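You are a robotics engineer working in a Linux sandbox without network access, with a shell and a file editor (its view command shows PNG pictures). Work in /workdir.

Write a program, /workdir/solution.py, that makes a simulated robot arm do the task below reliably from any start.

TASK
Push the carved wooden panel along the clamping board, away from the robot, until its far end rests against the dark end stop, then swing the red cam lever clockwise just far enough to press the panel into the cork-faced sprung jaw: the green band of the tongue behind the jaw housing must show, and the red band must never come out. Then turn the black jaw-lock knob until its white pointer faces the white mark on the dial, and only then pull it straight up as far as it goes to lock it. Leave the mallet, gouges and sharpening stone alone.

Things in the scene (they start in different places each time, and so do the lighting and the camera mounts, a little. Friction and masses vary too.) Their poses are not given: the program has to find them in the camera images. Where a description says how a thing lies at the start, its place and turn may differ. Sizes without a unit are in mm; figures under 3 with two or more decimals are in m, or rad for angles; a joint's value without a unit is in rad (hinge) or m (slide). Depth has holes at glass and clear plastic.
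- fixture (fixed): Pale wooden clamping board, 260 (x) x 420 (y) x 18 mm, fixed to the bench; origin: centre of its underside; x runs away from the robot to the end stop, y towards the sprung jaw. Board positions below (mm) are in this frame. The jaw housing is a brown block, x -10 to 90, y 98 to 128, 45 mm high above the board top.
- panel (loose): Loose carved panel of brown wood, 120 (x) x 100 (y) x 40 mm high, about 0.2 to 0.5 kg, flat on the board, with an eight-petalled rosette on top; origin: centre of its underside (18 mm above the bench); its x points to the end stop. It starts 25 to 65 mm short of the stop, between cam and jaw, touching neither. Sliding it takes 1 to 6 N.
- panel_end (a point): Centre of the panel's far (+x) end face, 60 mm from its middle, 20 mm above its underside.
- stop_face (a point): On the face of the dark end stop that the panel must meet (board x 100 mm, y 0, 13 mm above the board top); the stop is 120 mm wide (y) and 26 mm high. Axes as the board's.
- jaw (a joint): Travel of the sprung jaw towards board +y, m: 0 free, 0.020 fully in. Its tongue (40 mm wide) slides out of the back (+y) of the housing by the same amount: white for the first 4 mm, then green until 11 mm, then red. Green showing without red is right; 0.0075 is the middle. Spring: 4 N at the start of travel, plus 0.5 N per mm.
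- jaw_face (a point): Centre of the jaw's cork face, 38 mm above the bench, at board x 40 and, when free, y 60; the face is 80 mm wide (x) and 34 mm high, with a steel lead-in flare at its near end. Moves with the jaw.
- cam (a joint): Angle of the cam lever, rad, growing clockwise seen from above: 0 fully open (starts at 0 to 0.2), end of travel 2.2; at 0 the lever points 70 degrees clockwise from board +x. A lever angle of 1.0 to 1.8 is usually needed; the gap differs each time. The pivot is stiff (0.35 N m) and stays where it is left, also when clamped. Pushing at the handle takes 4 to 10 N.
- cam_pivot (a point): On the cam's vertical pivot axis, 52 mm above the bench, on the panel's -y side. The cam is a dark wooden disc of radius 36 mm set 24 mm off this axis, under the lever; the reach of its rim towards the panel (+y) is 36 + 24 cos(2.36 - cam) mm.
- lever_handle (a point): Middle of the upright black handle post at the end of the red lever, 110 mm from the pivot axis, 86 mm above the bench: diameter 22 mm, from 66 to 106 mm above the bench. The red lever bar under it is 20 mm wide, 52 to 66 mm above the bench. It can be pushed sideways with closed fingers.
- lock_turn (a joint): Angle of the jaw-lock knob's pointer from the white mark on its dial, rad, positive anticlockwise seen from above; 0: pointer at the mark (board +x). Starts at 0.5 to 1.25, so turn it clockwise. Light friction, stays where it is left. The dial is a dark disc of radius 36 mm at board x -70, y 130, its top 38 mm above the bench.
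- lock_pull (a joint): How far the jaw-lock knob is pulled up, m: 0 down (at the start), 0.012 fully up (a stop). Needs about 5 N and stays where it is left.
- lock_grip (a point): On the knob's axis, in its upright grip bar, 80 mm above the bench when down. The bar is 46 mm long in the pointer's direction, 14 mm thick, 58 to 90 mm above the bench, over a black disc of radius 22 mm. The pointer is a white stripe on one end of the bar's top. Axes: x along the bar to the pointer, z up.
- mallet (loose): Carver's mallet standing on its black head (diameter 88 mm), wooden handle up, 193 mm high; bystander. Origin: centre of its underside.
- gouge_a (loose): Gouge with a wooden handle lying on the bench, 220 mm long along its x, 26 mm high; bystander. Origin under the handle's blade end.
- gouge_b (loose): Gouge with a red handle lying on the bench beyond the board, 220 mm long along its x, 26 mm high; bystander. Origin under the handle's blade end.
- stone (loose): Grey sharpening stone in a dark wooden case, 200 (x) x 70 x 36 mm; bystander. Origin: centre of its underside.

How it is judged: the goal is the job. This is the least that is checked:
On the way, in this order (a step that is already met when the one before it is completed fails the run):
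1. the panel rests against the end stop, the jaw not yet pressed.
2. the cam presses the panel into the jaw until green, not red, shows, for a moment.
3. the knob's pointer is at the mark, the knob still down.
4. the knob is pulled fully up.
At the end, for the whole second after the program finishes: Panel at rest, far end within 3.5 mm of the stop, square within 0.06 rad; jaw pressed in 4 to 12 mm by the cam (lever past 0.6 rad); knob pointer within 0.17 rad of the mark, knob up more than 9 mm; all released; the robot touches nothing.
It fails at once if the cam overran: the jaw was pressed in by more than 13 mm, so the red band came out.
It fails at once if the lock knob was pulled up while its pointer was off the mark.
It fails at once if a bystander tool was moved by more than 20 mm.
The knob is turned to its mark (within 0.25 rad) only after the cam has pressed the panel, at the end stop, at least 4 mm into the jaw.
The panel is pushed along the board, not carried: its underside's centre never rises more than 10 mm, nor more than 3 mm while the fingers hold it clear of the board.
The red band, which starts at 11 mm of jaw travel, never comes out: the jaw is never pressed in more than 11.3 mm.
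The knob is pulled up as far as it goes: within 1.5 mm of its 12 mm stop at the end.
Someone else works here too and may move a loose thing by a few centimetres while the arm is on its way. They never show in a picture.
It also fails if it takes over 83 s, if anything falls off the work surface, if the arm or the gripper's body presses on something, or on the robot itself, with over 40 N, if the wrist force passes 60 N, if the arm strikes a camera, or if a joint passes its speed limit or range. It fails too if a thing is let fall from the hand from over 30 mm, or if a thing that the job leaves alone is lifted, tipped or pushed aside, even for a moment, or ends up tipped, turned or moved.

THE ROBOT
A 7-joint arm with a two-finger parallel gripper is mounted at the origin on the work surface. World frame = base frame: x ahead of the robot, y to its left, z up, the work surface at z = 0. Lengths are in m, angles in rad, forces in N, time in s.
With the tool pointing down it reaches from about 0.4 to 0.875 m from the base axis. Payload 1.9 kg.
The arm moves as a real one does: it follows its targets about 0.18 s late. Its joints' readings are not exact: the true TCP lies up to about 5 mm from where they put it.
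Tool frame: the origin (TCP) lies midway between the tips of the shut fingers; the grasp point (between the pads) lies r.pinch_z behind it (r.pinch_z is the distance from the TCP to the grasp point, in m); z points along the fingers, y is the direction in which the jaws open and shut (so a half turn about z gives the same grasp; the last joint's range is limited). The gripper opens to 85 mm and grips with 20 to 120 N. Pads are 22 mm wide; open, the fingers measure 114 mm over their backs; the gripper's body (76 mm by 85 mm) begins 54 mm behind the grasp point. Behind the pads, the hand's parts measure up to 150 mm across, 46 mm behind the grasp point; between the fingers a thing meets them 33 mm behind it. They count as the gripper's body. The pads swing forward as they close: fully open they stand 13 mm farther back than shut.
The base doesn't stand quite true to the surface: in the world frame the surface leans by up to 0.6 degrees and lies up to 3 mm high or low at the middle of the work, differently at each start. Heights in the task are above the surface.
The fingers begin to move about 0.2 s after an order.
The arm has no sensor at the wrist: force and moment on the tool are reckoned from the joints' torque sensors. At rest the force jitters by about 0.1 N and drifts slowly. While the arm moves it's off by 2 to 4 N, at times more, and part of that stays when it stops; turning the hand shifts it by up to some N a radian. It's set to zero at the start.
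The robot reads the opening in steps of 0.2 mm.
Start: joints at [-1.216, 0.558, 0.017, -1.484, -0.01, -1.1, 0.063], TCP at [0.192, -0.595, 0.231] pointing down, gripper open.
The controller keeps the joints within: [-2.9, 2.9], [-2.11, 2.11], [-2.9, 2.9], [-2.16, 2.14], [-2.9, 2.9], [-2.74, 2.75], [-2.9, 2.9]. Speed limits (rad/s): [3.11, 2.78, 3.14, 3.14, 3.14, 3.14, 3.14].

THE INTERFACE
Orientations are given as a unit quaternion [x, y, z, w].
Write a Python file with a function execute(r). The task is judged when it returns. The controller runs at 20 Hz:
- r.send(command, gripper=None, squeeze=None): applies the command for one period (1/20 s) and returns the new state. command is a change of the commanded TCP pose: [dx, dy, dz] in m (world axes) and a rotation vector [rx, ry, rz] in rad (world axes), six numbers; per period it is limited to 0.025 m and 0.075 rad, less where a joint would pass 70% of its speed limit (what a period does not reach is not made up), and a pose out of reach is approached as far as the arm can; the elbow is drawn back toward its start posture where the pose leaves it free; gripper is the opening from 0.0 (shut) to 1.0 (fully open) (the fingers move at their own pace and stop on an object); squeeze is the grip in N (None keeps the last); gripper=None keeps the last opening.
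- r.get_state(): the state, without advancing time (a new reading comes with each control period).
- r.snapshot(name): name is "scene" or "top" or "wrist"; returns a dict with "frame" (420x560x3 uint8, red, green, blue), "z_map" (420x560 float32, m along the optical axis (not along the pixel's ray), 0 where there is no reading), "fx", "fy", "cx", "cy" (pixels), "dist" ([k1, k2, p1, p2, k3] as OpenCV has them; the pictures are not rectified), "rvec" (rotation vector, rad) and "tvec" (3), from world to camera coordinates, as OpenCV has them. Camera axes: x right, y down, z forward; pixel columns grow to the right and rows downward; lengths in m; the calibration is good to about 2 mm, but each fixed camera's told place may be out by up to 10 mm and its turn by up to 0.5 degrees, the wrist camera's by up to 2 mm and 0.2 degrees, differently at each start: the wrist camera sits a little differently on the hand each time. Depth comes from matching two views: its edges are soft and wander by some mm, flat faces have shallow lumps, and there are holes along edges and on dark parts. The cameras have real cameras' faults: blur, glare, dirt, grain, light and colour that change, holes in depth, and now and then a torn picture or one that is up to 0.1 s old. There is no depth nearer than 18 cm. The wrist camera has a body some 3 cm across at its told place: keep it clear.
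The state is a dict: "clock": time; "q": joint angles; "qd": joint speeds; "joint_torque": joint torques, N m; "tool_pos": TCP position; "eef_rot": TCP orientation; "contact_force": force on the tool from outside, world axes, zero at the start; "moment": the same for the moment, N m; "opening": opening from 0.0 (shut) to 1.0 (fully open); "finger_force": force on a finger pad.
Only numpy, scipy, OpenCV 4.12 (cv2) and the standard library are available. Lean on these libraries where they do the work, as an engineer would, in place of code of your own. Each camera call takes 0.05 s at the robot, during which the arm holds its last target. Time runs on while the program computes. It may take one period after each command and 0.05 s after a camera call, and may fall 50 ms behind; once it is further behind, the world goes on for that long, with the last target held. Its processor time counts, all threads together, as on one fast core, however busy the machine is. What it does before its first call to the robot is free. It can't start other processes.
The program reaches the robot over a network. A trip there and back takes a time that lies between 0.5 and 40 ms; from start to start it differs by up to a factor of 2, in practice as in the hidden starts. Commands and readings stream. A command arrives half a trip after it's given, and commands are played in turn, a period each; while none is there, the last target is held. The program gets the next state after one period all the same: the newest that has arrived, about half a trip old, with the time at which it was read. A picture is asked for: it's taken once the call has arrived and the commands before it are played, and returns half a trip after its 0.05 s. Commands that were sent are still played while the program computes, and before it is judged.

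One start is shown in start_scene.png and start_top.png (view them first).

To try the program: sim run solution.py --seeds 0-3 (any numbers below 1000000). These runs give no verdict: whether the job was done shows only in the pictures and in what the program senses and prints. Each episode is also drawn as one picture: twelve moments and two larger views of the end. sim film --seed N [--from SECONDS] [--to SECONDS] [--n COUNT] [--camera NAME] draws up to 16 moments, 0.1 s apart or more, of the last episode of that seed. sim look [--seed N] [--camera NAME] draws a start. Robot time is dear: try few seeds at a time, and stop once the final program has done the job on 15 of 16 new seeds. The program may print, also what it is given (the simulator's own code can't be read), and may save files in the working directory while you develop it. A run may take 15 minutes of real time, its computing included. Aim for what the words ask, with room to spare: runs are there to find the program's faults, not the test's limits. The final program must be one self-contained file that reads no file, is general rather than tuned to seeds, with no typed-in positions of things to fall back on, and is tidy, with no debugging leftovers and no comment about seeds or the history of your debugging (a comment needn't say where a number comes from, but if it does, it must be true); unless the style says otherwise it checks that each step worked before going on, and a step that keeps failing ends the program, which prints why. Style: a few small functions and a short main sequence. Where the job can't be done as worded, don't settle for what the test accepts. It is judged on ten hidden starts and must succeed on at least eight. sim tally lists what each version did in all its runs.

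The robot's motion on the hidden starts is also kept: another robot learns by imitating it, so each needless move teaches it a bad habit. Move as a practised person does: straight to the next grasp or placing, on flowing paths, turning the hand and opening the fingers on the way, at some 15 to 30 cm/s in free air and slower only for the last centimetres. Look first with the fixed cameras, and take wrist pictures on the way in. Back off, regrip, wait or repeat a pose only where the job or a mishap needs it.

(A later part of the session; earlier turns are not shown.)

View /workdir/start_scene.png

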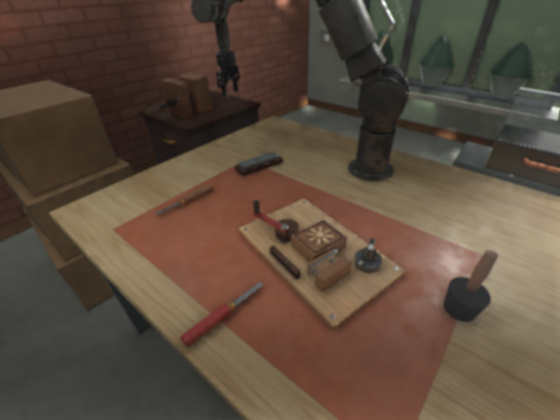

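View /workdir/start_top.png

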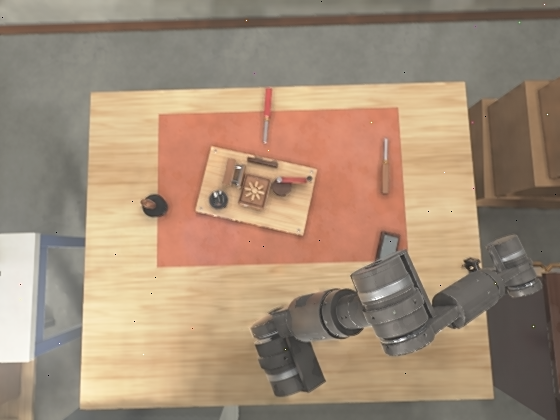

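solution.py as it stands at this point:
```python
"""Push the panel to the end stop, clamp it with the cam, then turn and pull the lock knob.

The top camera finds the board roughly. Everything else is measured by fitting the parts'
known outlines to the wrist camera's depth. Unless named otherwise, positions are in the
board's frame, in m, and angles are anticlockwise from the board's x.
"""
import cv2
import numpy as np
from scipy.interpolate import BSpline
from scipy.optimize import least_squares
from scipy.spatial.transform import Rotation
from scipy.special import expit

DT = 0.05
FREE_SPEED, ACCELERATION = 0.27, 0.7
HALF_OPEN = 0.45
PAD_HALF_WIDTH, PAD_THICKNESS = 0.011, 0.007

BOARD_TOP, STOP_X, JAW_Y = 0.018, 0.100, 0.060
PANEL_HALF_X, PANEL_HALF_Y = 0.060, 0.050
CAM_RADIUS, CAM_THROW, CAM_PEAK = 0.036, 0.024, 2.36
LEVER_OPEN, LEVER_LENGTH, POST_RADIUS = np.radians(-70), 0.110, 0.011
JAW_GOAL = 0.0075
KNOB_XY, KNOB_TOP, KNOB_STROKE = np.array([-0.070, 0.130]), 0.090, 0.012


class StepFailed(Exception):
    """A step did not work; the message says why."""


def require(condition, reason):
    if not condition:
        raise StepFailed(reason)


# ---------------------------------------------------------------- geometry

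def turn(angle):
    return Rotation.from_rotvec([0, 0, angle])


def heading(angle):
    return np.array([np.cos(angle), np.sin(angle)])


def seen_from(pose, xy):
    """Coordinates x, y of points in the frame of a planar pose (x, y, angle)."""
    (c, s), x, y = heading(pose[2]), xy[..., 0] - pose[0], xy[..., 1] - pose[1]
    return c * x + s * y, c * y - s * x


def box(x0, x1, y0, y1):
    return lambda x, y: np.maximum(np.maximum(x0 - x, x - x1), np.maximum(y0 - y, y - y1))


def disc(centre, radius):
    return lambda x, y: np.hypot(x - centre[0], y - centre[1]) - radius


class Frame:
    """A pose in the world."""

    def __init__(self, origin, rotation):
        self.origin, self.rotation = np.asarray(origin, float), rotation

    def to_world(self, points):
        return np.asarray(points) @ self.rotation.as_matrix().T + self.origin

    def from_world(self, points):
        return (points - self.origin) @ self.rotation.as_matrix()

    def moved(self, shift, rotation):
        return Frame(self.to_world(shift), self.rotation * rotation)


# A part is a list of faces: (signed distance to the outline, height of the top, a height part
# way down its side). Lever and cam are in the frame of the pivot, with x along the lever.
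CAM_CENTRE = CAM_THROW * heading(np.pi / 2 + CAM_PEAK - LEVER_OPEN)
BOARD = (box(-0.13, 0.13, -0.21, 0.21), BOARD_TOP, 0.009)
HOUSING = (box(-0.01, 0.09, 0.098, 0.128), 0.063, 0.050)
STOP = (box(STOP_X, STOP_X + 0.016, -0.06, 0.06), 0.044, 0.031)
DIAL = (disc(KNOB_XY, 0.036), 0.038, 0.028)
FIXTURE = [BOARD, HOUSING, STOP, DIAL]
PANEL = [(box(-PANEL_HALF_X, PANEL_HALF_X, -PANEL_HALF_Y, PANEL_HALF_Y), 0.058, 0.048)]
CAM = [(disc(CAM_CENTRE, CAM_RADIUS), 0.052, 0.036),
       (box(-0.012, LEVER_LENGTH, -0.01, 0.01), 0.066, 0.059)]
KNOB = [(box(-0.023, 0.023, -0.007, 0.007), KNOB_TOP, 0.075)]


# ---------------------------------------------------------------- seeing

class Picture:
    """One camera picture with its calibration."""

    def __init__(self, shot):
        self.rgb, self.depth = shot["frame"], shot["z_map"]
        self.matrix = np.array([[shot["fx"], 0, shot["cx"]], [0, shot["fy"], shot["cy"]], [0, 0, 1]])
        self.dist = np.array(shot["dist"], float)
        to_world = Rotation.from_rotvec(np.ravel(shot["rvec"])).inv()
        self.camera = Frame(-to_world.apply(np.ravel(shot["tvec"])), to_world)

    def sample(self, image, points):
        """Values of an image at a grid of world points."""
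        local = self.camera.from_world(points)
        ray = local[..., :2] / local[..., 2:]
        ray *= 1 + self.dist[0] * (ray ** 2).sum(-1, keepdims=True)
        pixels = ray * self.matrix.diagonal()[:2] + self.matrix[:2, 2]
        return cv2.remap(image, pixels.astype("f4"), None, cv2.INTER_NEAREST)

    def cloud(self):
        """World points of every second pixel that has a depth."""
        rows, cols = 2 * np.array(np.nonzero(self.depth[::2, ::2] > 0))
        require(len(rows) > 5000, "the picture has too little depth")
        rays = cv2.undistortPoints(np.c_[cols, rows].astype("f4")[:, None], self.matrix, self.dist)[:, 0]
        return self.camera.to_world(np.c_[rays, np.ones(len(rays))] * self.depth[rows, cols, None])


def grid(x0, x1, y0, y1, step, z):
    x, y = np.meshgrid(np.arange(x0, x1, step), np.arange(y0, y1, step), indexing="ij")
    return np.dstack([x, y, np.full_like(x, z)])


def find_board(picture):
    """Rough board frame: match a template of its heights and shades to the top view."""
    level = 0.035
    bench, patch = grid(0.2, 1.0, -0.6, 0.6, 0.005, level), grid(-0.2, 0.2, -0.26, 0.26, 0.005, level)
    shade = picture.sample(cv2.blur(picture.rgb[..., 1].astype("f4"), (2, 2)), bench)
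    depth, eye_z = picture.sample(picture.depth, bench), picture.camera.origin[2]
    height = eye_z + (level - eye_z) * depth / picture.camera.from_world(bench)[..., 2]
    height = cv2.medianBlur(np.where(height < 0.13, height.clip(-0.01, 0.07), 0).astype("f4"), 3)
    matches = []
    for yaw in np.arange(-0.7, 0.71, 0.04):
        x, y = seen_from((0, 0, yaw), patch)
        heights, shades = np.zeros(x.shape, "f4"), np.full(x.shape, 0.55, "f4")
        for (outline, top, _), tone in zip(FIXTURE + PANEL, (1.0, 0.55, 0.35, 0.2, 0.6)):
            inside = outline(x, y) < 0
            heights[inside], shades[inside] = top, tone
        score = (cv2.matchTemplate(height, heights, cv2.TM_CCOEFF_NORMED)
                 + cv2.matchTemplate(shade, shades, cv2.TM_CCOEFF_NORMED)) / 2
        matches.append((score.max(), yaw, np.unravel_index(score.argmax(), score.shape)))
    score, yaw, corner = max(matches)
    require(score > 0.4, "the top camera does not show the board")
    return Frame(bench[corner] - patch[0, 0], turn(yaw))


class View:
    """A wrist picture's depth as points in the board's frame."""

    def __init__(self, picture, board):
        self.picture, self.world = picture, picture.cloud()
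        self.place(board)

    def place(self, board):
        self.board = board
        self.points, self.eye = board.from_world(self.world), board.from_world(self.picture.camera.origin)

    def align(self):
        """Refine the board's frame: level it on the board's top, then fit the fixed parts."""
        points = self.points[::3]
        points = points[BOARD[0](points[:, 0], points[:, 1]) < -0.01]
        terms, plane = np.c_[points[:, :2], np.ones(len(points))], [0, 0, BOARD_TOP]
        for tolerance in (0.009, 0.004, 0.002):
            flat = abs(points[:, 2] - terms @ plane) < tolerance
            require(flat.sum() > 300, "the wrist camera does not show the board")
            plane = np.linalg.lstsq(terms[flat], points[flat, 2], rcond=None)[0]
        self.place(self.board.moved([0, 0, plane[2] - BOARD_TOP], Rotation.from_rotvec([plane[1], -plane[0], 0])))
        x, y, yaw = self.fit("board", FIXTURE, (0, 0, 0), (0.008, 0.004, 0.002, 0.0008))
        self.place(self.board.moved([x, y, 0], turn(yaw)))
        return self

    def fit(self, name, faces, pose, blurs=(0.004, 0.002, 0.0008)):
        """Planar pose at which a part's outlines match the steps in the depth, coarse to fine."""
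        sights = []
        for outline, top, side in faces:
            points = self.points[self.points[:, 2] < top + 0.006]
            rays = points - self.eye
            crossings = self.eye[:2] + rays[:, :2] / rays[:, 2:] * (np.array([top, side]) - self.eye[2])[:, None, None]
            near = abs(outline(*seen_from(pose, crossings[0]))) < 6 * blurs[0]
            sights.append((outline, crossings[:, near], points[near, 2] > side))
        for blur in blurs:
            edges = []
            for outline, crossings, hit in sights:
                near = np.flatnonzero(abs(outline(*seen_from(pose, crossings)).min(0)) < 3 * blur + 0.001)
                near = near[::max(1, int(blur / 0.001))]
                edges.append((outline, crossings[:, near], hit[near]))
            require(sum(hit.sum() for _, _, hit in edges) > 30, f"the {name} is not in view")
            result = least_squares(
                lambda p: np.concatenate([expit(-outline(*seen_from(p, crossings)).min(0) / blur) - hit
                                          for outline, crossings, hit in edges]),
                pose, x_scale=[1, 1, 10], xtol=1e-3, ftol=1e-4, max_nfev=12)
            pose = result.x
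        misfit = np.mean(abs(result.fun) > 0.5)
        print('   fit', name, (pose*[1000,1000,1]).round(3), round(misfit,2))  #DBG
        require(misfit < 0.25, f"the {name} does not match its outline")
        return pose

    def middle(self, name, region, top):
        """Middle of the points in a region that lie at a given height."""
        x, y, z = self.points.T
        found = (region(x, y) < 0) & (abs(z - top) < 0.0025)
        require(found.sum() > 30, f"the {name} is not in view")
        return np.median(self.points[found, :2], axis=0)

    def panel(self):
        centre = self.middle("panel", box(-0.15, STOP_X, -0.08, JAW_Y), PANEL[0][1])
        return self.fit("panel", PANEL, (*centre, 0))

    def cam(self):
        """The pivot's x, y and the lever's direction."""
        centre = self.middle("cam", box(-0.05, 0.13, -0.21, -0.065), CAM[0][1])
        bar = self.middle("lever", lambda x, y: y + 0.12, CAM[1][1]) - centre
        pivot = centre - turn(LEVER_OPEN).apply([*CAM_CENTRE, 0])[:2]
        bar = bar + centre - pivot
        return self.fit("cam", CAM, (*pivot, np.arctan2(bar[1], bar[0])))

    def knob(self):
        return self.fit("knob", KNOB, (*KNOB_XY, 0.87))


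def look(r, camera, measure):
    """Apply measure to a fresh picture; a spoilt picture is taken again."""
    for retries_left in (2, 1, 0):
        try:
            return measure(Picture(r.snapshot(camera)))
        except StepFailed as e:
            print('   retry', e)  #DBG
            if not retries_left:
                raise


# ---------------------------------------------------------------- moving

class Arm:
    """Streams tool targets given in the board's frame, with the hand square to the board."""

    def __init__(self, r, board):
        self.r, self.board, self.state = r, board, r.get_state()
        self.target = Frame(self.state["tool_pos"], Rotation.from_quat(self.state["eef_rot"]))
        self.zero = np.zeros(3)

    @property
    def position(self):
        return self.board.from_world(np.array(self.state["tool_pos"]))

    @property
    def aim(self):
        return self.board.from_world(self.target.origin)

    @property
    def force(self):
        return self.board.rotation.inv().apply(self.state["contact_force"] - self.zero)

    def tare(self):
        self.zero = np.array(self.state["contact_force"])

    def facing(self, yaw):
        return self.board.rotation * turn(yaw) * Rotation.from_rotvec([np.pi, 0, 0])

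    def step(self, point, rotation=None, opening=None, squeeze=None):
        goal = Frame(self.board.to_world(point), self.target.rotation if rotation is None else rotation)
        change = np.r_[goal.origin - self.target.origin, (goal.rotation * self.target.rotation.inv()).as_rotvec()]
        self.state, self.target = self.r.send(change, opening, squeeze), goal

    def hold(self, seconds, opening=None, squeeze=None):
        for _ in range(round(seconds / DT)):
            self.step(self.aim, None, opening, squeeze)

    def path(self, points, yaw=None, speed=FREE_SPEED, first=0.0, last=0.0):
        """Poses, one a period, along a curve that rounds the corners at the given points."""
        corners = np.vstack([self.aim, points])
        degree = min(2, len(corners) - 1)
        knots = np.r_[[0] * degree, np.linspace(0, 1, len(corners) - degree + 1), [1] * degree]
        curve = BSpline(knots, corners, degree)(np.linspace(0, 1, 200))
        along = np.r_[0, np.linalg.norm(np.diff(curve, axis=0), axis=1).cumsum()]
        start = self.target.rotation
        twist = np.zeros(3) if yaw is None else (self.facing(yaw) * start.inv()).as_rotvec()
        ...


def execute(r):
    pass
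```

```bash
cd /workdir; python3 - <<'E'
s=open('solution.py').read()
s=s[:s.index('    def path(self')]
s=s.replace('''    def align(self):
        """Refine the board's frame: level it on the board's top, then fit the fixed parts."""
''','''    def level(self):
        """Refine the board's height and lean from its top."""
''').replace('''        x, y, yaw = self.fit("board"''','''        return self

    def align(self):
        """Refine the board's whole pose from the fixed parts."""
        x, y, yaw = self.level().fit("board"''')
s+='''    def path(self, points, yaw=None, speed=FREE_SPEED, first=0.0, last=0.0):
        """Targets, one a period, on a curve that rounds the corners at the given points."""
        corners = np.vstack([self.aim, points])
        degree = min(2, len(corners) - 1)
        knots = np.r_[[0] * degree, np.linspace(0, 1, len(corners) - degree + 1), [1] * degree]
        curve = BSpline(knots, corners, degree)(np.linspace(0, 1, 300))
        steps = np.linalg.norm(np.diff(curve, axis=0), axis=1)
        along = np.r_[0, steps.cumsum()]
        squares = np.minimum(first ** 2 + 2 * ACCELERATION * along, last ** 2 + 2 * ACCELERATION * (along[-1] - along))
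        speeds = np.sqrt(squares).clip(0.002, speed)
        times = np.r_[0, (2 * steps / (speeds[1:] + speeds[:-1])).cumsum()]
        start = self.target.rotation
        twist = np.zeros(3) if yaw is None else (self.facing(yaw) * start.inv()).as_rotvec()
        count = max(1, round(max(times[-1], 1.2 * np.linalg.norm(twist)) / DT))
        return [([np.interp(share * times[-1], times, axis) for axis in curve.T],
                 Rotation.from_rotvec(twist * ease(share)) * start) for share in np.arange(1, count + 1) / count]

    def follow(self, path, opening=None):
        for point, rotation in path:
            self.step(point, rotation, opening)
            if np.linalg.norm(self.force) > FORCE_LIMIT:
                self.relax()
                raise StepFailed("the hand ran into something")

    def relax(self):
        """Stop pressing: bring the target back to where the hand is."""
        self.step(self.position)

    def settle(self):
        """Let the hand catch up with its target."""
        for _ in range(12):
            self.hold(DT)
            if np.abs(self.state["qd"]).max() < 0.02:
                break


def ease(share):
    return share * share * (3 - 2 * share)


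# ---------------------------------------------------------------- the job

def survey(r, arm):
    """From above the board, measure it, the panel, the cam and the knob."""
    def measure(picture):
        view = View(picture, arm.board).align()
        return view.board, view.panel(), view.cam(), view.knob()

    arm.follow(arm.path([[0.03, -0.01, 0.27]], yaw=0), HALF_OPEN)
    arm.settle()
    arm.board, panel, cam, knob = look(r, "wrist", measure)
    return panel, cam, knob


def behind(panel, gap, z):
    """Where the tool stands with its pads a gap short of the panel's near end."""
    return [*(panel[:2] - (PANEL_HALF_X + PAD_HALF_WIDTH + gap) * heading(panel[2])), z]


def push_panel(r, arm, panel):
    """Slide the panel with two fingertips until the stop is felt."""
    z = BOARD_TOP + 0.012
    arm.follow(arm.path([behind(panel, 0.02, 0.19), behind(panel, 0.02, 0.12)], panel[2], last=0.12), HALF_OPEN)
    panel = look(r, "wrist", lambda picture: View(picture, arm.board).level().panel())
    home = np.array([STOP_X - PANEL_HALF_X, np.clip(panel[1], -0.003, 0.003), 0])
    arm.follow(arm.path([behind(panel, 0.025, 0.085), behind(panel, 0.022, z), behind(panel, 0.004, z)],
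                        panel[2], speed=0.15, first=0.12, last=0.05))
    arm.tare()
    mark('push')  #DBG
    arm.follow(arm.path([behind(home, 0.004, z)], 0, speed=0.06, first=0.05, last=0.012))
    mark('creep')  #DBG
    for point, _ in arm.path([behind(home, -0.012, z)], speed=0.012, first=0.012):
        arm.step(point)
        if arm.force[0] < -STOP_FORCE:
            break
    mark('felt')  #DBG
    print('   stop felt', arm.force.round(1), (arm.position - behind(home, 0, z)).round(4))  #DBG


def lever_for(cam, travel):
    """Direction of the lever at which the cam presses the jaw in by travel."""
    reach = JAW_Y + travel - 2 * PANEL_HALF_Y - cam[1]
    require(abs(reach - CAM_RADIUS) < CAM_THROW, "the cam cannot reach the panel")
    return LEVER_OPEN - CAM_PEAK + np.arccos((reach - CAM_RADIUS) / CAM_THROW)


def trailing(cam, lever, gap, z):
    """Where the tool stands with a finger's back a gap short of the handle."""
    return [*(cam[:2] + LEVER_LENGTH * heading(lever)
              + (POST_RADIUS + PAD_THICKNESS + gap) * heading(lever + np.pi / 2)), z]


def execute(r):
    arm = Arm(r, look(r, "top", find_board))
    panel, cam, knob = survey(r, arm)
    push_panel(r, arm, panel)
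    z = 0.088
    goal = lever_for(cam, JAW_GOAL)
    print('   cam goal', LEVER_OPEN - goal)
    start = arm.position
    path = arm.path([start + [-0.012, 0, 0.004], [start[0] - 0.01, start[1], 0.17], trailing(cam, cam[2], 0.03, 0.19), trailing(cam, cam[2], 0.025, z), trailing(cam, cam[2], 0.012, z)], goal + np.pi, last=0.05)
    k = len(path) * 4 // 10
    arm.follow(path[:5]); arm.follow(path[5:k], 0)
    picture = Picture(r.snapshot("wrist"))
    arm.follow(path[k:])
    arm.tare()
    mark('swing')
    arm.follow(arm.path([trailing(cam, a, 0, z) for a in np.linspace(cam[2], goal, 16)], speed=0.1, first=0.05))
    arm.settle()
    mark('swung')
    print('   lever err', (arm.position - trailing(cam, goal, 0, z)).round(4), arm.force.round(1))
    arm.follow(arm.path([trailing(cam, goal, 0.01, z), trailing(cam, goal, 0.012, 0.17), [-0.03, 0.08, 0.19]], knob[2]))
    arm.settle()
    view = look(r, "wrist", lambda picture: View(picture, arm.board).align())
    print('   shift', arm.board.from_world(view.board.origin).round(4))
    arm.board = view.board
    knob = view.knob()
    z = 0.068
    arm.follow(arm.path([[*KNOB_XY, 0.14], [*KNOB_XY, z]], knob[2]), HALF_OPEN)
    arm.hold(0.2)
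    arm.tare()
    mark('grip')
    arm.hold(0.7, 0, 30)
    mark('turn')
    for point, rot in arm.path([[*KNOB_XY, z+1e-5]], 0):
        arm.step(point, rot)
    arm.hold(0.3)
    mark('pull')
    f0 = arm.force[2]
    for point, _ in arm.path([[*KNOB_XY, z+0.022]], speed=0.015):
        arm.step(point)
        if arm.force[2] < f0 - 16: break
    mark('release')
    arm.hold(0.5, HALF_OPEN)
    arm.follow(arm.path([[*KNOB_XY, 0.18]]))
    arm.settle()
    r.snapshot('wrist')
'''
s=s.replace("HALF_OPEN = 0.45\n","HALF_OPEN = 0.45\nSTOP_FORCE, FORCE_LIMIT = 15.0, 35.0\n")
open('solution.py','w').write(s)
E
cat > dev/wrap.txt <<'E'

import pickle,os,time,traceback
LOG={'s':[],'p':[],'m':[]}
def mark(n): LOG['m'].append((n,len(LOG['s'])))
_step=Arm.step
def step(self,*a,**k):
    _step(self,*a,**k); LOG['s'].append(dict(self.state,pos=self.position,aim=self.aim,F=self.force,yaw=(self.board.rotation.inv()*Rotation.from_quat(self.state['eef_rot'])).as_euler('xyz')[2],board=(self.board.origin,self.board.rotation.as_quat())))
Arm.step=step
class Rec:
    def __init__(s,r): s.r=r
    def __getattr__(s,n): return getattr(s.r,n)
    def snapshot(s,n):
        c=s.r.snapshot(n); LOG['p'].append((n,len(LOG['s']),c)); return c
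_ex=execute
def execute(r):
    np.set_printoptions(suppress=True,linewidth=200)
    try: _ex(Rec(r))
    except Exception: print(traceback.format_exc())
    LOG['end']=r.snapshot('wrist')
    tag='%04d'%(int(LOG['p'][0][2]['frame'].sum())%10000); print('   log',tag)
    pickle.dump(LOG,open('/workdir/dev/L%s.pkl'%tag,'wb'))
E
cat > dev/run.sh <<'E'
cd /workdir; cat solution.py dev/wrap.txt > dev/w.py; sim run dev/w.py --seeds $1
E
cat > dev/show.py <<'E'
import sys,pickle,numpy as np
np.set_printoptions(suppress=True,linewidth=200)
L=pickle.load(open('dev/L%s.pkl'%sys.argv[1],'rb')); M={i:n for n,i in L['m']}; I=dict(L['m'])
for a in sys.argv[2:]:
    n,c,*st=a.split(':'); st=int(st[0]) if st else 1
    for i in range(I[n]-2,min(len(L['s']),I[n]+int(c)),st):
        s=L['s'][i]; print('%6.2f'%s['clock'],(s['pos']*1000).round(1),((s['aim']-s['pos'])*1000).round(1),s['F'].round(1),'yaw %.3f op %.3f ff %.0f mz %.2f'%(s['yaw'],s['opening'],s['finger_force'],s['moment'][2]),M.get(i,''))
E
sh dev/run.sh 0
```

```text
seed 0: ran (18.77 s, 0.07 s of it while the program computed)
  peaks (forces smoothed over 0.04 s; joint_speed as a share of its limit): {'wrist_N': 37.89, 'joint_speed': 0.27}
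  printed:
       fit board [ 0.831  3.632 -0.004] 0.09
       fit panel [-3.41   3.036 -0.028] 0.09
       fit cam [ 50.159 -79.222  -1.398] 0.1
       fit knob [-69.657 130.047   0.508] 0.12
       fit panel [-3.231  1.009 -0.032] 0.05
       stop felt [-15.6   7.4  12. ] [-0.0004 -0.0012  0.0005]
       cam goal 1.2523418729956313
       lever err [ 0.0006 -0.0021  0.002 ] [ 9.6 -1.7 -0.5]
       fit board [ 0.19  -0.684  0.005] 0.11
       shift [ 0.0002 -0.0007 -0.0002]
       fit knob [-70.009 130.143   0.507] 0.1
       log 5561
seed 0 drawn, picture: /workdir/pics/film_13_0.png
1 run
```

```bash
cd /workdir; python3 dev/show.py 5561 push:45 swing:45:2 grip:70
cat > dev/pics.py <<'E'
import sys,pickle,numpy as np,cv2
rows=[]
for t in sys.argv[1:]:
    L=pickle.load(open('dev/L%s.pkl'%t,'rb')); P=[c for n,i,c in L['p'] if n=='wrist']
    im=[c['frame'][...,::-1] for c in P][-4:]; rows.append(np.hstack(im+[0*im[0]]*(4-len(im))))
    if len(sys.argv)<4:
        im=[cv2.applyColorMap(np.clip((c['z_map']-.17)/.2*255,0,255).astype('u1'),cv2.COLORMAP_TURBO) for c in P][-4:]; rows.append(np.hstack(im+[0*im[0]]*(4-len(im))))
cv2.imwrite('dev/a.png',np.vstack(rows))
E
python3 dev/pics.py 5561
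```

View /workdir/dev/a.png

View /workdir/pics/film_13_0.png

```text
  5.26 [-92.2   4.7  52.9] [ 10.5  -1.2 -22.6] [-4.2 -3.1  0.7] yaw -0.030 op 0.449 ff 0 mz 0.18 
  5.31 [-92.8   4.   45.3] [ 14.7  -0.6 -15.3] [-3.3 -2.  -1.8] yaw -0.030 op 0.449 ff 0 mz 0.15 
  5.36 [-93.2   3.6  38.7] [18.  -0.4 -8.7] [-2.8 -0.9  1.6] yaw -0.029 op 0.449 ff 0 mz 0.19 push
  5.41 [-90.3   4.3  34.4] [18.  -1.2 -4.4] [-2.  -1.   1.4] yaw -0.027 op 0.449 ff 0 mz 0.19 
  5.46 [-85.5   5.2  32. ] [16.2 -2.2 -2. ] [-2.3 -0.2  0.6] yaw -0.025 op 0.449 ff 0 mz 0.23 
  5.51 [-80.2   5.7  31.1] [13.9 -2.9 -1.1] [-1.6 -0.6 -0.1] yaw -0.025 op 0.449 ff 0 mz 0.20 
  5.56 [-75.    5.7  31. ] [11.7 -3.1 -1. ] [-2.1 -0.1  1.1] yaw -0.024 op 0.449 ff 0 mz 0.25 
  5.61 [-71.6   5.1  31.2] [11.3 -2.7 -1.2] [-3.7  0.1  0.7] yaw -0.024 op 0.449 ff 0 mz 0.28 
  5.66 [-68.4   4.5  31.5] [11.1 -2.2 -1.5] [-2.1 -1.1  0.6] yaw -0.024 op 0.449 ff 0 mz 0.17 
  5.71 [-65.1   3.9  31.6] [10.8 -1.8 -1.6] [-1.2 -0.6  0.3] yaw -0.023 op 0.449 ff 0 mz 0.16 
  5.76 [-62.    3.3  31.6] [10.7 -1.4 -1.6] [-3.6  0.8  0.7] yaw -0.021 op 0.449 ff 0 mz 0.26 
  5.81 [-59.1   2.7  31.5] [10.7 -0.9 -1.5] [-4.1  0.9  1.5] yaw -0.020 op 0.449 ff 1 mz 0.28 
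  5.86 [-56.1   2.1  31.4] [10.8 -0.6 -1.4] [-2.2  0.3  2.6] yaw -0.018 op 0.449 ff 1 mz 0.19 
  5.91 [-53.2   1.7  31.2] [10.9 -0.2 -1.2] [-3.1 -1.   2.9] yaw -0.017 op 0.449 ff 1 mz 0.21 
  5.96 [-50.3   1.2  31.1] [11.   0.  -1.1] [-2.8 -1.4  2.9] yaw -0.015 op 0.449 ff 1 mz 0.18 
  6.01 [-47.4   0.8  31. ] [10.9  0.3 -1. ] [-3.3  0.7  1.3] yaw -0.013 op 0.449 ff 1 mz 0.24 
  6.06 [-44.5   0.5  30.9] [ 9.5  0.5 -0.9] [-3.1  0.2  1.9] yaw -0.011 op 0.449 ff 1 mz 0.23 
  6.11 [-41.5   0.2  30.9] [ 7.1  0.8 -0.9] [-3.5  0.1  1.8] yaw -0.010 op 0.449 ff 1 mz 0.27 creep
  6.16 [-38.9   0.1  30.8] [ 5.1  0.9 -0.8] [-3.1  0.1  2. ] yaw -0.009 op 0.449 ff 1 mz 0.25 
  6.21 [-36.9   0.1  30.7] [ 3.7  0.9 -0.7] [-1.5 -1.4  2.1] yaw -0.008 op 0.449 ff 1 mz 0.13 
  6.26 [-35.6   0.2  30.6] [ 3.   0.8 -0.6] [-2.6 -1.2  1.2] yaw -0.006 op 0.449 ff 1 mz 0.18 
  6.31 [-34.7   0.5  30.5] [ 2.7  0.6 -0.5] [-3.3 -0.1  2.2] yaw -0.004 op 0.449 ff 1 mz 0.22 
  6.36 [-33.9   0.7  30.5] [ 2.4  0.3 -0.5] [-2.2 -0.4  0.8] yaw -0.003 op 0.449 ff 0 mz 0.17 
  6.41 [-33.1   0.8  30.6] [ 2.2  0.2 -0.6] [-2.2 -1.1  1. ] yaw -0.001 op 0.449 ff 0 mz 0.18 
  6.46 [-32.3   1.   30.6] [ 2.1 -0.  -0.6] [-2.9 -0.6  1.1] yaw 0.000 op 0.449 ff 0 mz 0.23 
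  6.51 [-31.6   1.2  30.6] [ 1.9 -0.2 -0.6] [-3.2 -1.   1.2] yaw 0.001 op 0.449 ff 0 mz 0.23 
  6.56 [-31.3   1.3  30.6] [ 2.2 -0.3 -0.6] [-6.7  0.4  4.6] yaw 0.002 op 0.449 ff 2 mz 0.14 
  6.61 [-31.3   0.8  30.5] [ 2.9  0.2 -0.5] [-10.9   3.8   8. ] yaw 0.003 op 0.449 ff 4 mz 0.18 
  6.66 [-31.4   0.2  30.5] [ 3.6  0.8 -0.5] [-12.9   5.4  10.1] yaw 0.004 op 0.449 ff 5 mz 0.23 
  6.71 [-31.4  -0.2  30.5] [ 4.2  1.2 -0.5] [-15.6   7.4  12. ] yaw 0.004 op 0.449 ff 7 mz 0.21 
  6.76 [-31.4  -0.4  30.5] [ 3.2  1.4 -0.1] [-19.5   8.6  14.7] yaw 0.005 op 0.449 ff 8 mz 0.24 felt
  6.81 [-31.5  -0.5  30.4] [0.9 1.3 1.3] [-21.4   7.9  17.5] yaw 0.004 op 0.449 ff 9 mz 0.29 
  6.86 [-31.5  -0.7  30.4] [-2.1  1.2  4.7] [-18.7   6.9  10.8] yaw 0.004 op 0.449 ff 8 mz 0.25 
  6.91 [-31.5  -1.1  30.4] [-4.9  1.5 10.3] [-17.3   6.3   7.1] yaw 0.005 op 0.449 ff 7 mz 0.17 
  6.96 [-31.5  -1.6  30.5] [-7.2  1.7 17.9] [-17.8   3.6   1.4] yaw 0.007 op 0.449 ff 7 mz 0.10 
  7.01 [-31.5  -1.8  32.1] [-9.   1.8 26. ] [-14.1   1.7  -2.4] yaw 0.011 op 0.449 ff 6 mz -0.03 
  7.06 [-31.7  -1.8  35.8] [-9.9  1.7 33.9] [-7.8  1.1 -1.5] yaw 0.018 op 0.449 ff 2 mz 0.17 
  7.11 [-32.2  -1.8  42. ] [-10.1   1.7  40.9] [-1.9 -0.5  0.2] yaw 0.027 op 0.449 ff 0 mz 0.22 
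  7.16 [-33.2  -1.8  50.5] [-9.2  1.6 46. ] [-0.8 -0.7  0.8] yaw 0.036 op 0.449 ff 0 mz 0.18 
  7.21 [-34.7  -1.8  60.9] [-7.3  1.3 49.2] [-1.6 -0.8 -0.5] yaw 0.047 op 0.409 ff 0 mz 0.21 
  7.26 [-37.1  -2.   72.5] [-2.8 -0.7 50.8] [-1.8 -0.1  1. ] yaw 0.060 op 0.323 ff 0 mz 0.24 
  7.31 [-40.3  -2.9  84.6] [ 4.4 -4.2 50.9] [-1.6 -0.5  0.5] yaw 0.076 op 0.236 ff 0 mz 0.23 
  7.36 [-42.5  -4.2  97.1] [12.4 -9.3 48.8] [-3.8 -0.3  0.8] yaw 0.096 op 0.149 ff 0 mz 0.26 
  7.41 [-41.4  -5.5 110.2] [ 18.3 -15.9  44.2] [-2.8 -0.5  0.5] yaw 0.117 op 0.060 ff 0 mz 0.24 
  7.46 [-37.9  -7.9 123. ] [ 22.7 -22.2  38.3] [-2.8  0.1  1.6] yaw 0.140 op 0.002 ff 0 mz 0.25 
  7.57 [-25.9 -19.1 145.9] [ 19.  -20.3  20.7] [-1.7 -1.7  2.1] yaw 0.188 op 0.000 ff 0 mz 0.24 
  7.62 [-20.7 -24.9 152.6] [ 22.3 -24.2  18.3] [-1.  -0.9  1.6] yaw 0.203 op 0.000 ff 0 mz 0.22 
  8.62 [ 114.9 -182.7  120.2] [-13.    0.9 -31.3] [-1.5 -5.2  1.2] yaw 0.628 op 0.000 ff 0 mz 0.37 
  8.72 [ 111.2 -181.4  102.8] [-15.9  -1.7 -14.8] [ 1.8 -0.9  0.4] yaw 0.650 op 0.000 ff 0 mz 0.32 swing
  8.82 [ 105.  -180.8   93.3] [-19.4  -4.1  -5.3] [-0.   0.7  2. ] yaw 0.664 op 0.000 ff 0 mz 0.40 
  8.92 [  95.  -184.    87.6] [-19.   -3.6   0.4] [ 0.8 -0.9  1.4] yaw 0.671 op 0.000 ff 0 mz 0.38 
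  9.02 [  86.1 -186.3   87.4] [-20.1  -3.2   0.6] [ 3.8 -2.4 -2.8] yaw 0.673 op -0.000 ff 2 mz 0.45 
  9.12 [  75.9 -188.1   88.6] [-19.8  -2.4  -0.6] [ 4.2  0.3 -1.3] yaw 0.671 op -0.000 ff 2 mz 0.35 
  9.22 [  65.7 -189.4   89.1] [-19.6  -1.2  -1.1] [ 3.9  1.7 -0.6] yaw 0.670 op -0.000 ff 2 mz 0.37 
  9.32 [  55.7 -190.1   89.3] [-19.6   0.4  -1.3] [5.2 8.3 2.1] yaw 0.668 op 0.000 ff 4 mz 0.22 
  9.42 [  46.1 -189.5   89.2] [-19.9   1.4  -1.2] [ 7.9 15.2  2.4] yaw 0.665 op 0.000 ff 7 mz 0.09 
  9.52 [  35.9 -191.4   89.4] [-19.4   6.   -1.4] [5.5 0.9 1.1] yaw 0.664 op 0.000 ff 2 mz 0.31 
  9.62 [  25.1 -192.6   89.5] [-18.   10.7  -1.5] [ 5.9 -0.6  1.1] yaw 0.661 op -0.000 ff 2 mz 0.27 
  9.72 [  15.1 -189.8   89.4] [-17.1  12.2  -1.4] [ 4.9 -1.3  1.7] yaw 0.661 op -0.000 ff 1 mz 0.31 
  9.82 [   6.2 -184.9   89.4] [-16.8  12.4  -1.4] [ 6.4 -2.2  4.2] yaw 0.663 op -0.000 ff 2 mz 0.30 
  9.92 [  -2.3 -179.5   89.4] [-16.5  12.8  -1.4] [ 7.9 -1.8  4.4] yaw 0.664 op -0.000 ff 2 mz 0.29 
 10.02 [ -10.5 -173.9   89.4] [-13.8  11.8  -1.4] [ 6.7 -1.9  0.9] yaw 0.667 op -0.000 ff 3 mz 0.35 
 10.12 [ -17.9 -168.5   89.5] [-7.2  7.1 -1.5] [ 9.1 -0.7 -0.5] yaw 0.668 op -0.000 ff 3 mz 0.22 
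 10.22 [ -22.2 -165.    89.8] [-2.9  3.6 -1.8] [ 8.4 -3.1 -1.7] yaw 0.669 op -0.000 ff 3 mz 0.29 
 10.32 [ -23.5 -163.8   89.8] [-1.6  2.4 -1.8] [ 9.4 -2.5  1.3] yaw 0.668 op -0.000 ff 3 mz 0.26 
 10.42 [ -23.7 -163.6   89.8] [-1.4  2.1 -1.8] [ 9.4 -1.8  0.5] yaw 0.666 op -0.000 ff 3 mz 0.26 
 10.52 [ -24.  -163.5   89.9] [-1.1  2.1 -1.9] [ 9.1 -1.1 -0.9] yaw 0.665 op -0.000 ff 3 mz 0.24 
 10.62 [ -24.4 -163.5   90. ] [-0.7  2.1 -2. ] [ 8.6 -1.6 -0.4] yaw 0.665 op -0.000 ff 3 mz 0.26 
 10.72 [ -24.7 -163.5   90.1] [ 0.2  1.3 -2. ] [ 9.3 -1.8 -0.2] yaw 0.665 op -0.000 ff 3 mz 0.24 swung
 10.82 [ -25.  -163.6   90.2] [ 3.5 -2.4  2.6] [ 8.6 -1.5  0.6] yaw 0.665 op -0.000 ff 3 mz 0.25 
 10.92 [ -26.2 -164.4   90.3] [ 6.9 -4.4 15.8] [ 8.7 -1.1 -0.7] yaw 0.665 op -0.000 ff 3 mz 0.24 
 13.73 [-68.7 130.3  71.3] [-1.3 -0.3 -3.3] [1.9 0.8 0.6] yaw 0.513 op 0.449 ff 0 mz 0.26 
 13.78 [-68.8 129.9  70.2] [-1.2  0.1 -2.2] [1.  1.1 1.2] yaw 0.510 op 0.449 ff 0 mz 0.29 
 13.83 [-68.8 129.7  69.9] [-1.2  0.3 -1.9] [-0.4 -0.6  0.4] yaw 0.508 op 0.449 ff 0 mz 0.33 grip
 13.88 [-68.7 129.6  69.8] [-1.3  0.4 -1.8] [-0.8  0.5  1.1] yaw 0.507 op 0.449 ff 0 mz 0.33 
 13.93 [-68.8 129.7  69.8] [-1.2  0.3 -1.8] [-1.2 -0.2  0.8] yaw 0.507 op 0.449 ff 0 mz 0.37 
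 13.98 [-68.9 129.7  69.8] [-1.1  0.3 -1.8] [-1.6  0.1  1.2] yaw 0.507 op 0.449 ff 0 mz 0.38 
 14.03 [-69.  129.8  69.8] [-1.   0.2 -1.8] [-1.3  0.4  0.6] yaw 0.507 op 0.409 ff 0 mz 0.35 
 14.08 [-69.1 129.8  69.8] [-0.9  0.2 -1.8] [-1.4  0.2  0.7] yaw 0.507 op 0.323 ff 0 mz 0.36 
 14.13 [-69.2 129.8  69.8] [-0.8  0.2 -1.8] [-1.4  0.2  0.8] yaw 0.507 op 0.236 ff 0 mz 0.37 
 14.18 [-69.4 130.1  69.6] [-0.6 -0.1 -1.6] [-5.2  7.4 17.4] yaw 0.507 op 0.156 ff 36 mz 0.39 
 14.23 [-69.5 130.3  69.6] [-0.5 -0.3 -1.6] [-2.1  0.8 17.8] yaw 0.507 op 0.156 ff 36 mz 0.41 
 14.28 [-69.5 130.2  69.6] [-0.5 -0.2 -1.6] [-2.1  3.7 13.5] yaw 0.508 op 0.156 ff 36 mz 0.38 
 14.33 [-69.5 130.2  69.7] [-0.5 -0.2 -1.7] [-1.3  3.4 11.7] yaw 0.508 op 0.156 ff 36 mz 0.35 
 14.38 [-69.6 130.3  69.7] [-0.4 -0.3 -1.7] [-0.5  1.3 11.5] yaw 0.508 op 0.156 ff 35 mz 0.36 
 14.43 [-69.6 130.2  69.7] [-0.4 -0.2 -1.7] [-0.3  2.2  9.9] yaw 0.507 op 0.156 ff 35 mz 0.37 
 14.48 [-69.6 130.2  69.7] [-0.4 -0.2 -1.7] [0.  2.1 9.5] yaw 0.507 op 0.156 ff 35 mz 0.37 
 14.53 [-69.6 130.2  69.6] [-0.4 -0.2 -1.6] [ 0.   2.8 16.7] yaw 0.507 op 0.156 ff 36 mz 0.37 turn
 14.58 [-69.6 130.2  69.6] [-0.4 -0.2 -1.6] [ 0.4  3.2 18.3] yaw 0.507 op 0.156 ff 36 mz 0.38 
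 14.63 [-69.6 130.2  69.6] [-0.4 -0.2 -1.6] [ 1.9  3.1 18.1] yaw 0.506 op 0.156 ff 36 mz 0.38 
 14.68 [-69.7 130.1  69.6] [-0.3 -0.1 -1.6] [ 4.2  5.6 20. ] yaw 0.495 op 0.156 ff 37 mz 0.37 
 14.73 [-69.9 130.   69.5] [-0.1  0.  -1.5] [ 8.7  7.9 27.8] yaw 0.474 op 0.156 ff 38 mz 0.36 
 14.78 [-69.9 129.9  69.5] [-0.1  0.1 -1.5] [ 9.6  8.2 25.1] yaw 0.441 op 0.156 ff 38 mz 0.30 
 14.83 [-69.8 129.9  69.5] [-0.2  0.1 -1.5] [ 6.6  6.3 26.8] yaw 0.399 op 0.156 ff 37 mz 0.32 
 14.88 [-69.7 129.8  69.4] [-0.3  0.2 -1.4] [ 4.8  7.5 32.4] yaw 0.349 op 0.156 ff 39 mz 0.25 
 14.93 [-69.7 129.8  69.4] [-0.3  0.2 -1.4] [ 3.9  9.2 31.6] yaw 0.293 op 0.156 ff 38 mz 0.30 
 14.98 [-69.6 129.7  69.4] [-0.4  0.3 -1.4] [ 3.1  8.5 32.1] yaw 0.237 op 0.156 ff 38 mz 0.35 
 15.03 [-69.6 129.6  69.4] [-0.4  0.4 -1.4] [ 3.8  8.  34.3] yaw 0.181 op 0.156 ff 39 mz 0.28 
 15.08 [-69.6 129.5  69.4] [-0.4  0.5 -1.4] [ 3.3  9.8 35.1] yaw 0.130 op 0.156 ff 39 mz 0.28 
 15.13 [-69.6 129.5  69.4] [-0.4  0.5 -1.4] [ 2.2  9.1 35.9] yaw 0.087 op 0.156 ff 39 mz 0.32 
 15.18 [-69.5 129.5  69.4] [-0.5  0.5 -1.4] [ 3.7 10.3 37.5] yaw 0.055 op 0.156 ff 39 mz 0.23 
 15.23 [-69.5 129.4  69.4] [-0.5  0.6 -1.4] [ 4.   9.9 37.6] yaw 0.034 op 0.156 ff 39 mz 0.22 
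 15.28 [-69.6 129.4  69.4] [-0.4  0.6 -1.4] [ 4.4  8.9 35.8] yaw 0.022 op 0.156 ff 39 mz 0.21 
 15.33 [-69.6 129.4  69.4] [-0.4  0.6 -1.4] [ 4.3  8.9 34.5] yaw 0.014 op 0.156 ff 39 mz 0.23 
 15.38 [-69.6 129.4  69.4] [-0.4  0.6 -1.4] [ 3.9  7.9 34.1] yaw 0.010 op 0.156 ff 39 mz 0.24 
 15.43 [-69.6 129.4  69.4] [-0.4  0.6 -0.8] [ 4.2  8.1 33.9] yaw 0.006 op 0.156 ff 39 mz 0.23 pull
 15.48 [-69.6 129.4  69.4] [-0.4  0.6 -0. ] [ 3.4  8.2 34.3] yaw 0.004 op 0.156 ff 39 mz 0.26 
 15.53 [-69.6 129.4  69.4] [-0.4  0.6  0.7] [ 3.8  7.8 34. ] yaw 0.002 op 0.156 ff 39 mz 0.24 
 15.58 [-69.6 129.4  69.4] [-0.4  0.6  1.5] [ 4.4  7.9 34. ] yaw 0.001 op 0.156 ff 39 mz 0.22 
 15.63 [-69.6 129.4  69.4] [-0.4  0.6  2.2] [ 7.   9.2 33. ] yaw -0.001 op 0.156 ff 39 mz 0.18 
 15.68 [-69.7 129.4  69.4] [-0.3  0.6  2.9] [ 8.5 10.2 32.3] yaw -0.002 op 0.156 ff 39 mz 0.19 
 15.73 [-69.8 129.4  69.4] [-0.2  0.6  3.6] [10.5 10.4 28.1] yaw -0.004 op 0.156 ff 38 mz 0.16 
 15.78 [-69.8 129.4  69.6] [-0.2  0.6  4.2] [11.5  9.8 13.1] yaw -0.005 op 0.156 ff 36 mz 0.19 
 15.83 [-69.9 129.5  69.8] [-0.1  0.5  4. ] [13.   6.7 -0.8] yaw -0.006 op 0.156 ff 34 mz 0.22 release
 15.88 [-70.  129.5  70. ] [-0.   0.5  3.8] [13.9  5.9 -4.7] yaw -0.005 op 0.156 ff 33 mz 0.22 
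 15.93 [-70.  129.6  70.3] [-0.   0.4  3.6] [14.1  6.3 -5.1] yaw -0.005 op 0.156 ff 33 mz 0.21 
 15.98 [-70.  129.6  70.5] [-0.   0.4  3.3] [13.7  6.3 -5.1] yaw -0.005 op 0.156 ff 33 mz 0.20 
 16.03 [-71.5 129.3  70.6] [1.5 0.7 3.2] [ 0.3  2.  -0.5] yaw -0.005 op 0.198 ff 0 mz 0.16 
 16.08 [-73.1 129.1  70.7] [3.1 0.9 3.1] [-0.2  3.  -0.1] yaw -0.006 op 0.283 ff 0 mz 0.22 
 16.13 [-72.8 129.1  71. ] [2.8 0.9 2.8] [-0.6  2.1  0. ] yaw -0.004 op 0.369 ff 0 mz 0.25 
 16.18 [-72.5 129.3  71.4] [2.5 0.7 2.4] [ 0.7  1.9 -0.4] yaw -0.002 op 0.443 ff 0 mz 0.18 
 16.23 [-72.4 129.5  71.9] [2.4 0.5 1.9] [-0.2  2.2  1. ] yaw -0.001 op 0.449 ff 0 mz 0.22 
 16.28 [-72.  129.5  72.5] [2.  0.5 1.3] [-0.7  2.2  0.3] yaw -0.001 op 0.449 ff 0 mz 0.26 
 16.33 [-71.6 129.5  73. ] [1.6 0.5 1.8] [-1.3  1.7  1.1] yaw -0.001 op 0.449 ff 0 mz 0.29 
 16.38 [-71.3 129.4  73.4] [1.3 0.6 4.3] [-0.9  1.6  0.1] yaw -0.001 op 0.449 ff 0 mz 0.25 
 16.43 [-71.2 129.2  73.9] [1.2 0.8 8.6] [-0.2  1.8 -0.2] yaw -0.001 op 0.449 ff 0 mz 0.23 
 16.48 [-71.4 128.9  74.8] [ 1.4  1.1 14.3] [ 0.6  2.7 -0.8] yaw -0.001 op 0.449 ff 0 mz 0.19 
 16.53 [-72.1 128.5  76.6] [ 2.1  1.5 21. ] [ 0.7  2.1 -0.9] yaw -0.001 op 0.449 ff 0 mz 0.19 
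 16.58 [-73.3 127.9  79.7] [ 3.3  2.1 28.3] [-0.7  1.6 -1.3] yaw -0.001 op 0.449 ff 0 mz 0.20 
 16.63 [-73.7 127.8  84.8] [ 3.7  2.2 35.3] [-1.2  2.9 -1.5] yaw -0.001 op 0.449 ff 0 mz 0.27 
 16.68 [-73.2 128.4  92.2] [ 3.2  1.6 41.5] [-0.4  1.6 -0.9] yaw -0.001 op 0.449 ff 0 mz 0.23 
 16.73 [-72.7 129.  101.2] [ 2.7  1.  44.7] [0.4 2.1 0.6] yaw -0.001 op 0.449 ff 0 mz 0.20 
 16.78 [-72.5 129.6 111.8] [ 2.5  0.4 44.4] [ 0.1  1.2 -1.7] yaw -0.000 op 0.449 ff 0 mz 0.20 
 16.83 [-72.1 129.8 123.5] [ 2.1  0.2 41.2] [-0.2  2.3  0.7] yaw -0.001 op 0.449 ff 0 mz 0.24 
 16.88 [-71.5 129.7 135.6] [ 1.5  0.3 35.7] [0.9 1.2 0.6] yaw -0.001 op 0.449 ff 0 mz 0.16 
 16.93 [-71.  129.6 146.9] [ 1.   0.4 29.2] [-0.3  1.1 -0.5] yaw -0.001 op 0.449 ff 0 mz 0.24 
 16.98 [-70.6 129.6 156.9] [ 0.6  0.4 22.1] [1.2 2.2 1. ] yaw -0.002 op 0.449 ff 0 mz 0.16 
 17.03 [-70.4 129.6 165. ] [ 0.4  0.4 15. ] [-0.   2.8  2. ] yaw -0.002 op 0.449 ff 0 mz 0.23 
 17.08 [-70.3 129.6 171.3] [0.3 0.4 8.7] [-0.8  1.9  1.9] yaw -0.002 op 0.449 ff 0 mz 0.26 
 17.13 [-70.1 129.7 175.6] [0.1 0.3 4.4] [-0.2  1.4  1. ] yaw -0.001 op 0.449 ff 0 mz 0.21 
 17.18 [-70.  129.8 178.1] [-0.   0.2  1.9] [-0.1  2.3 -0.7] yaw -0.001 op 0.449 ff 0 mz 0.23 
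 17.23 [-70.  129.7 179.2] [0.  0.3 0.8] [0.  1.5 0.1] yaw -0.001 op 0.449 ff 0 mz 0.21 
 17.28 [-70.2 129.5 179.5] [0.2 0.5 0.5] [ 0.6  1.5 -0.8] yaw -0.001 op 0.449 ff 0 mz 0.18
```

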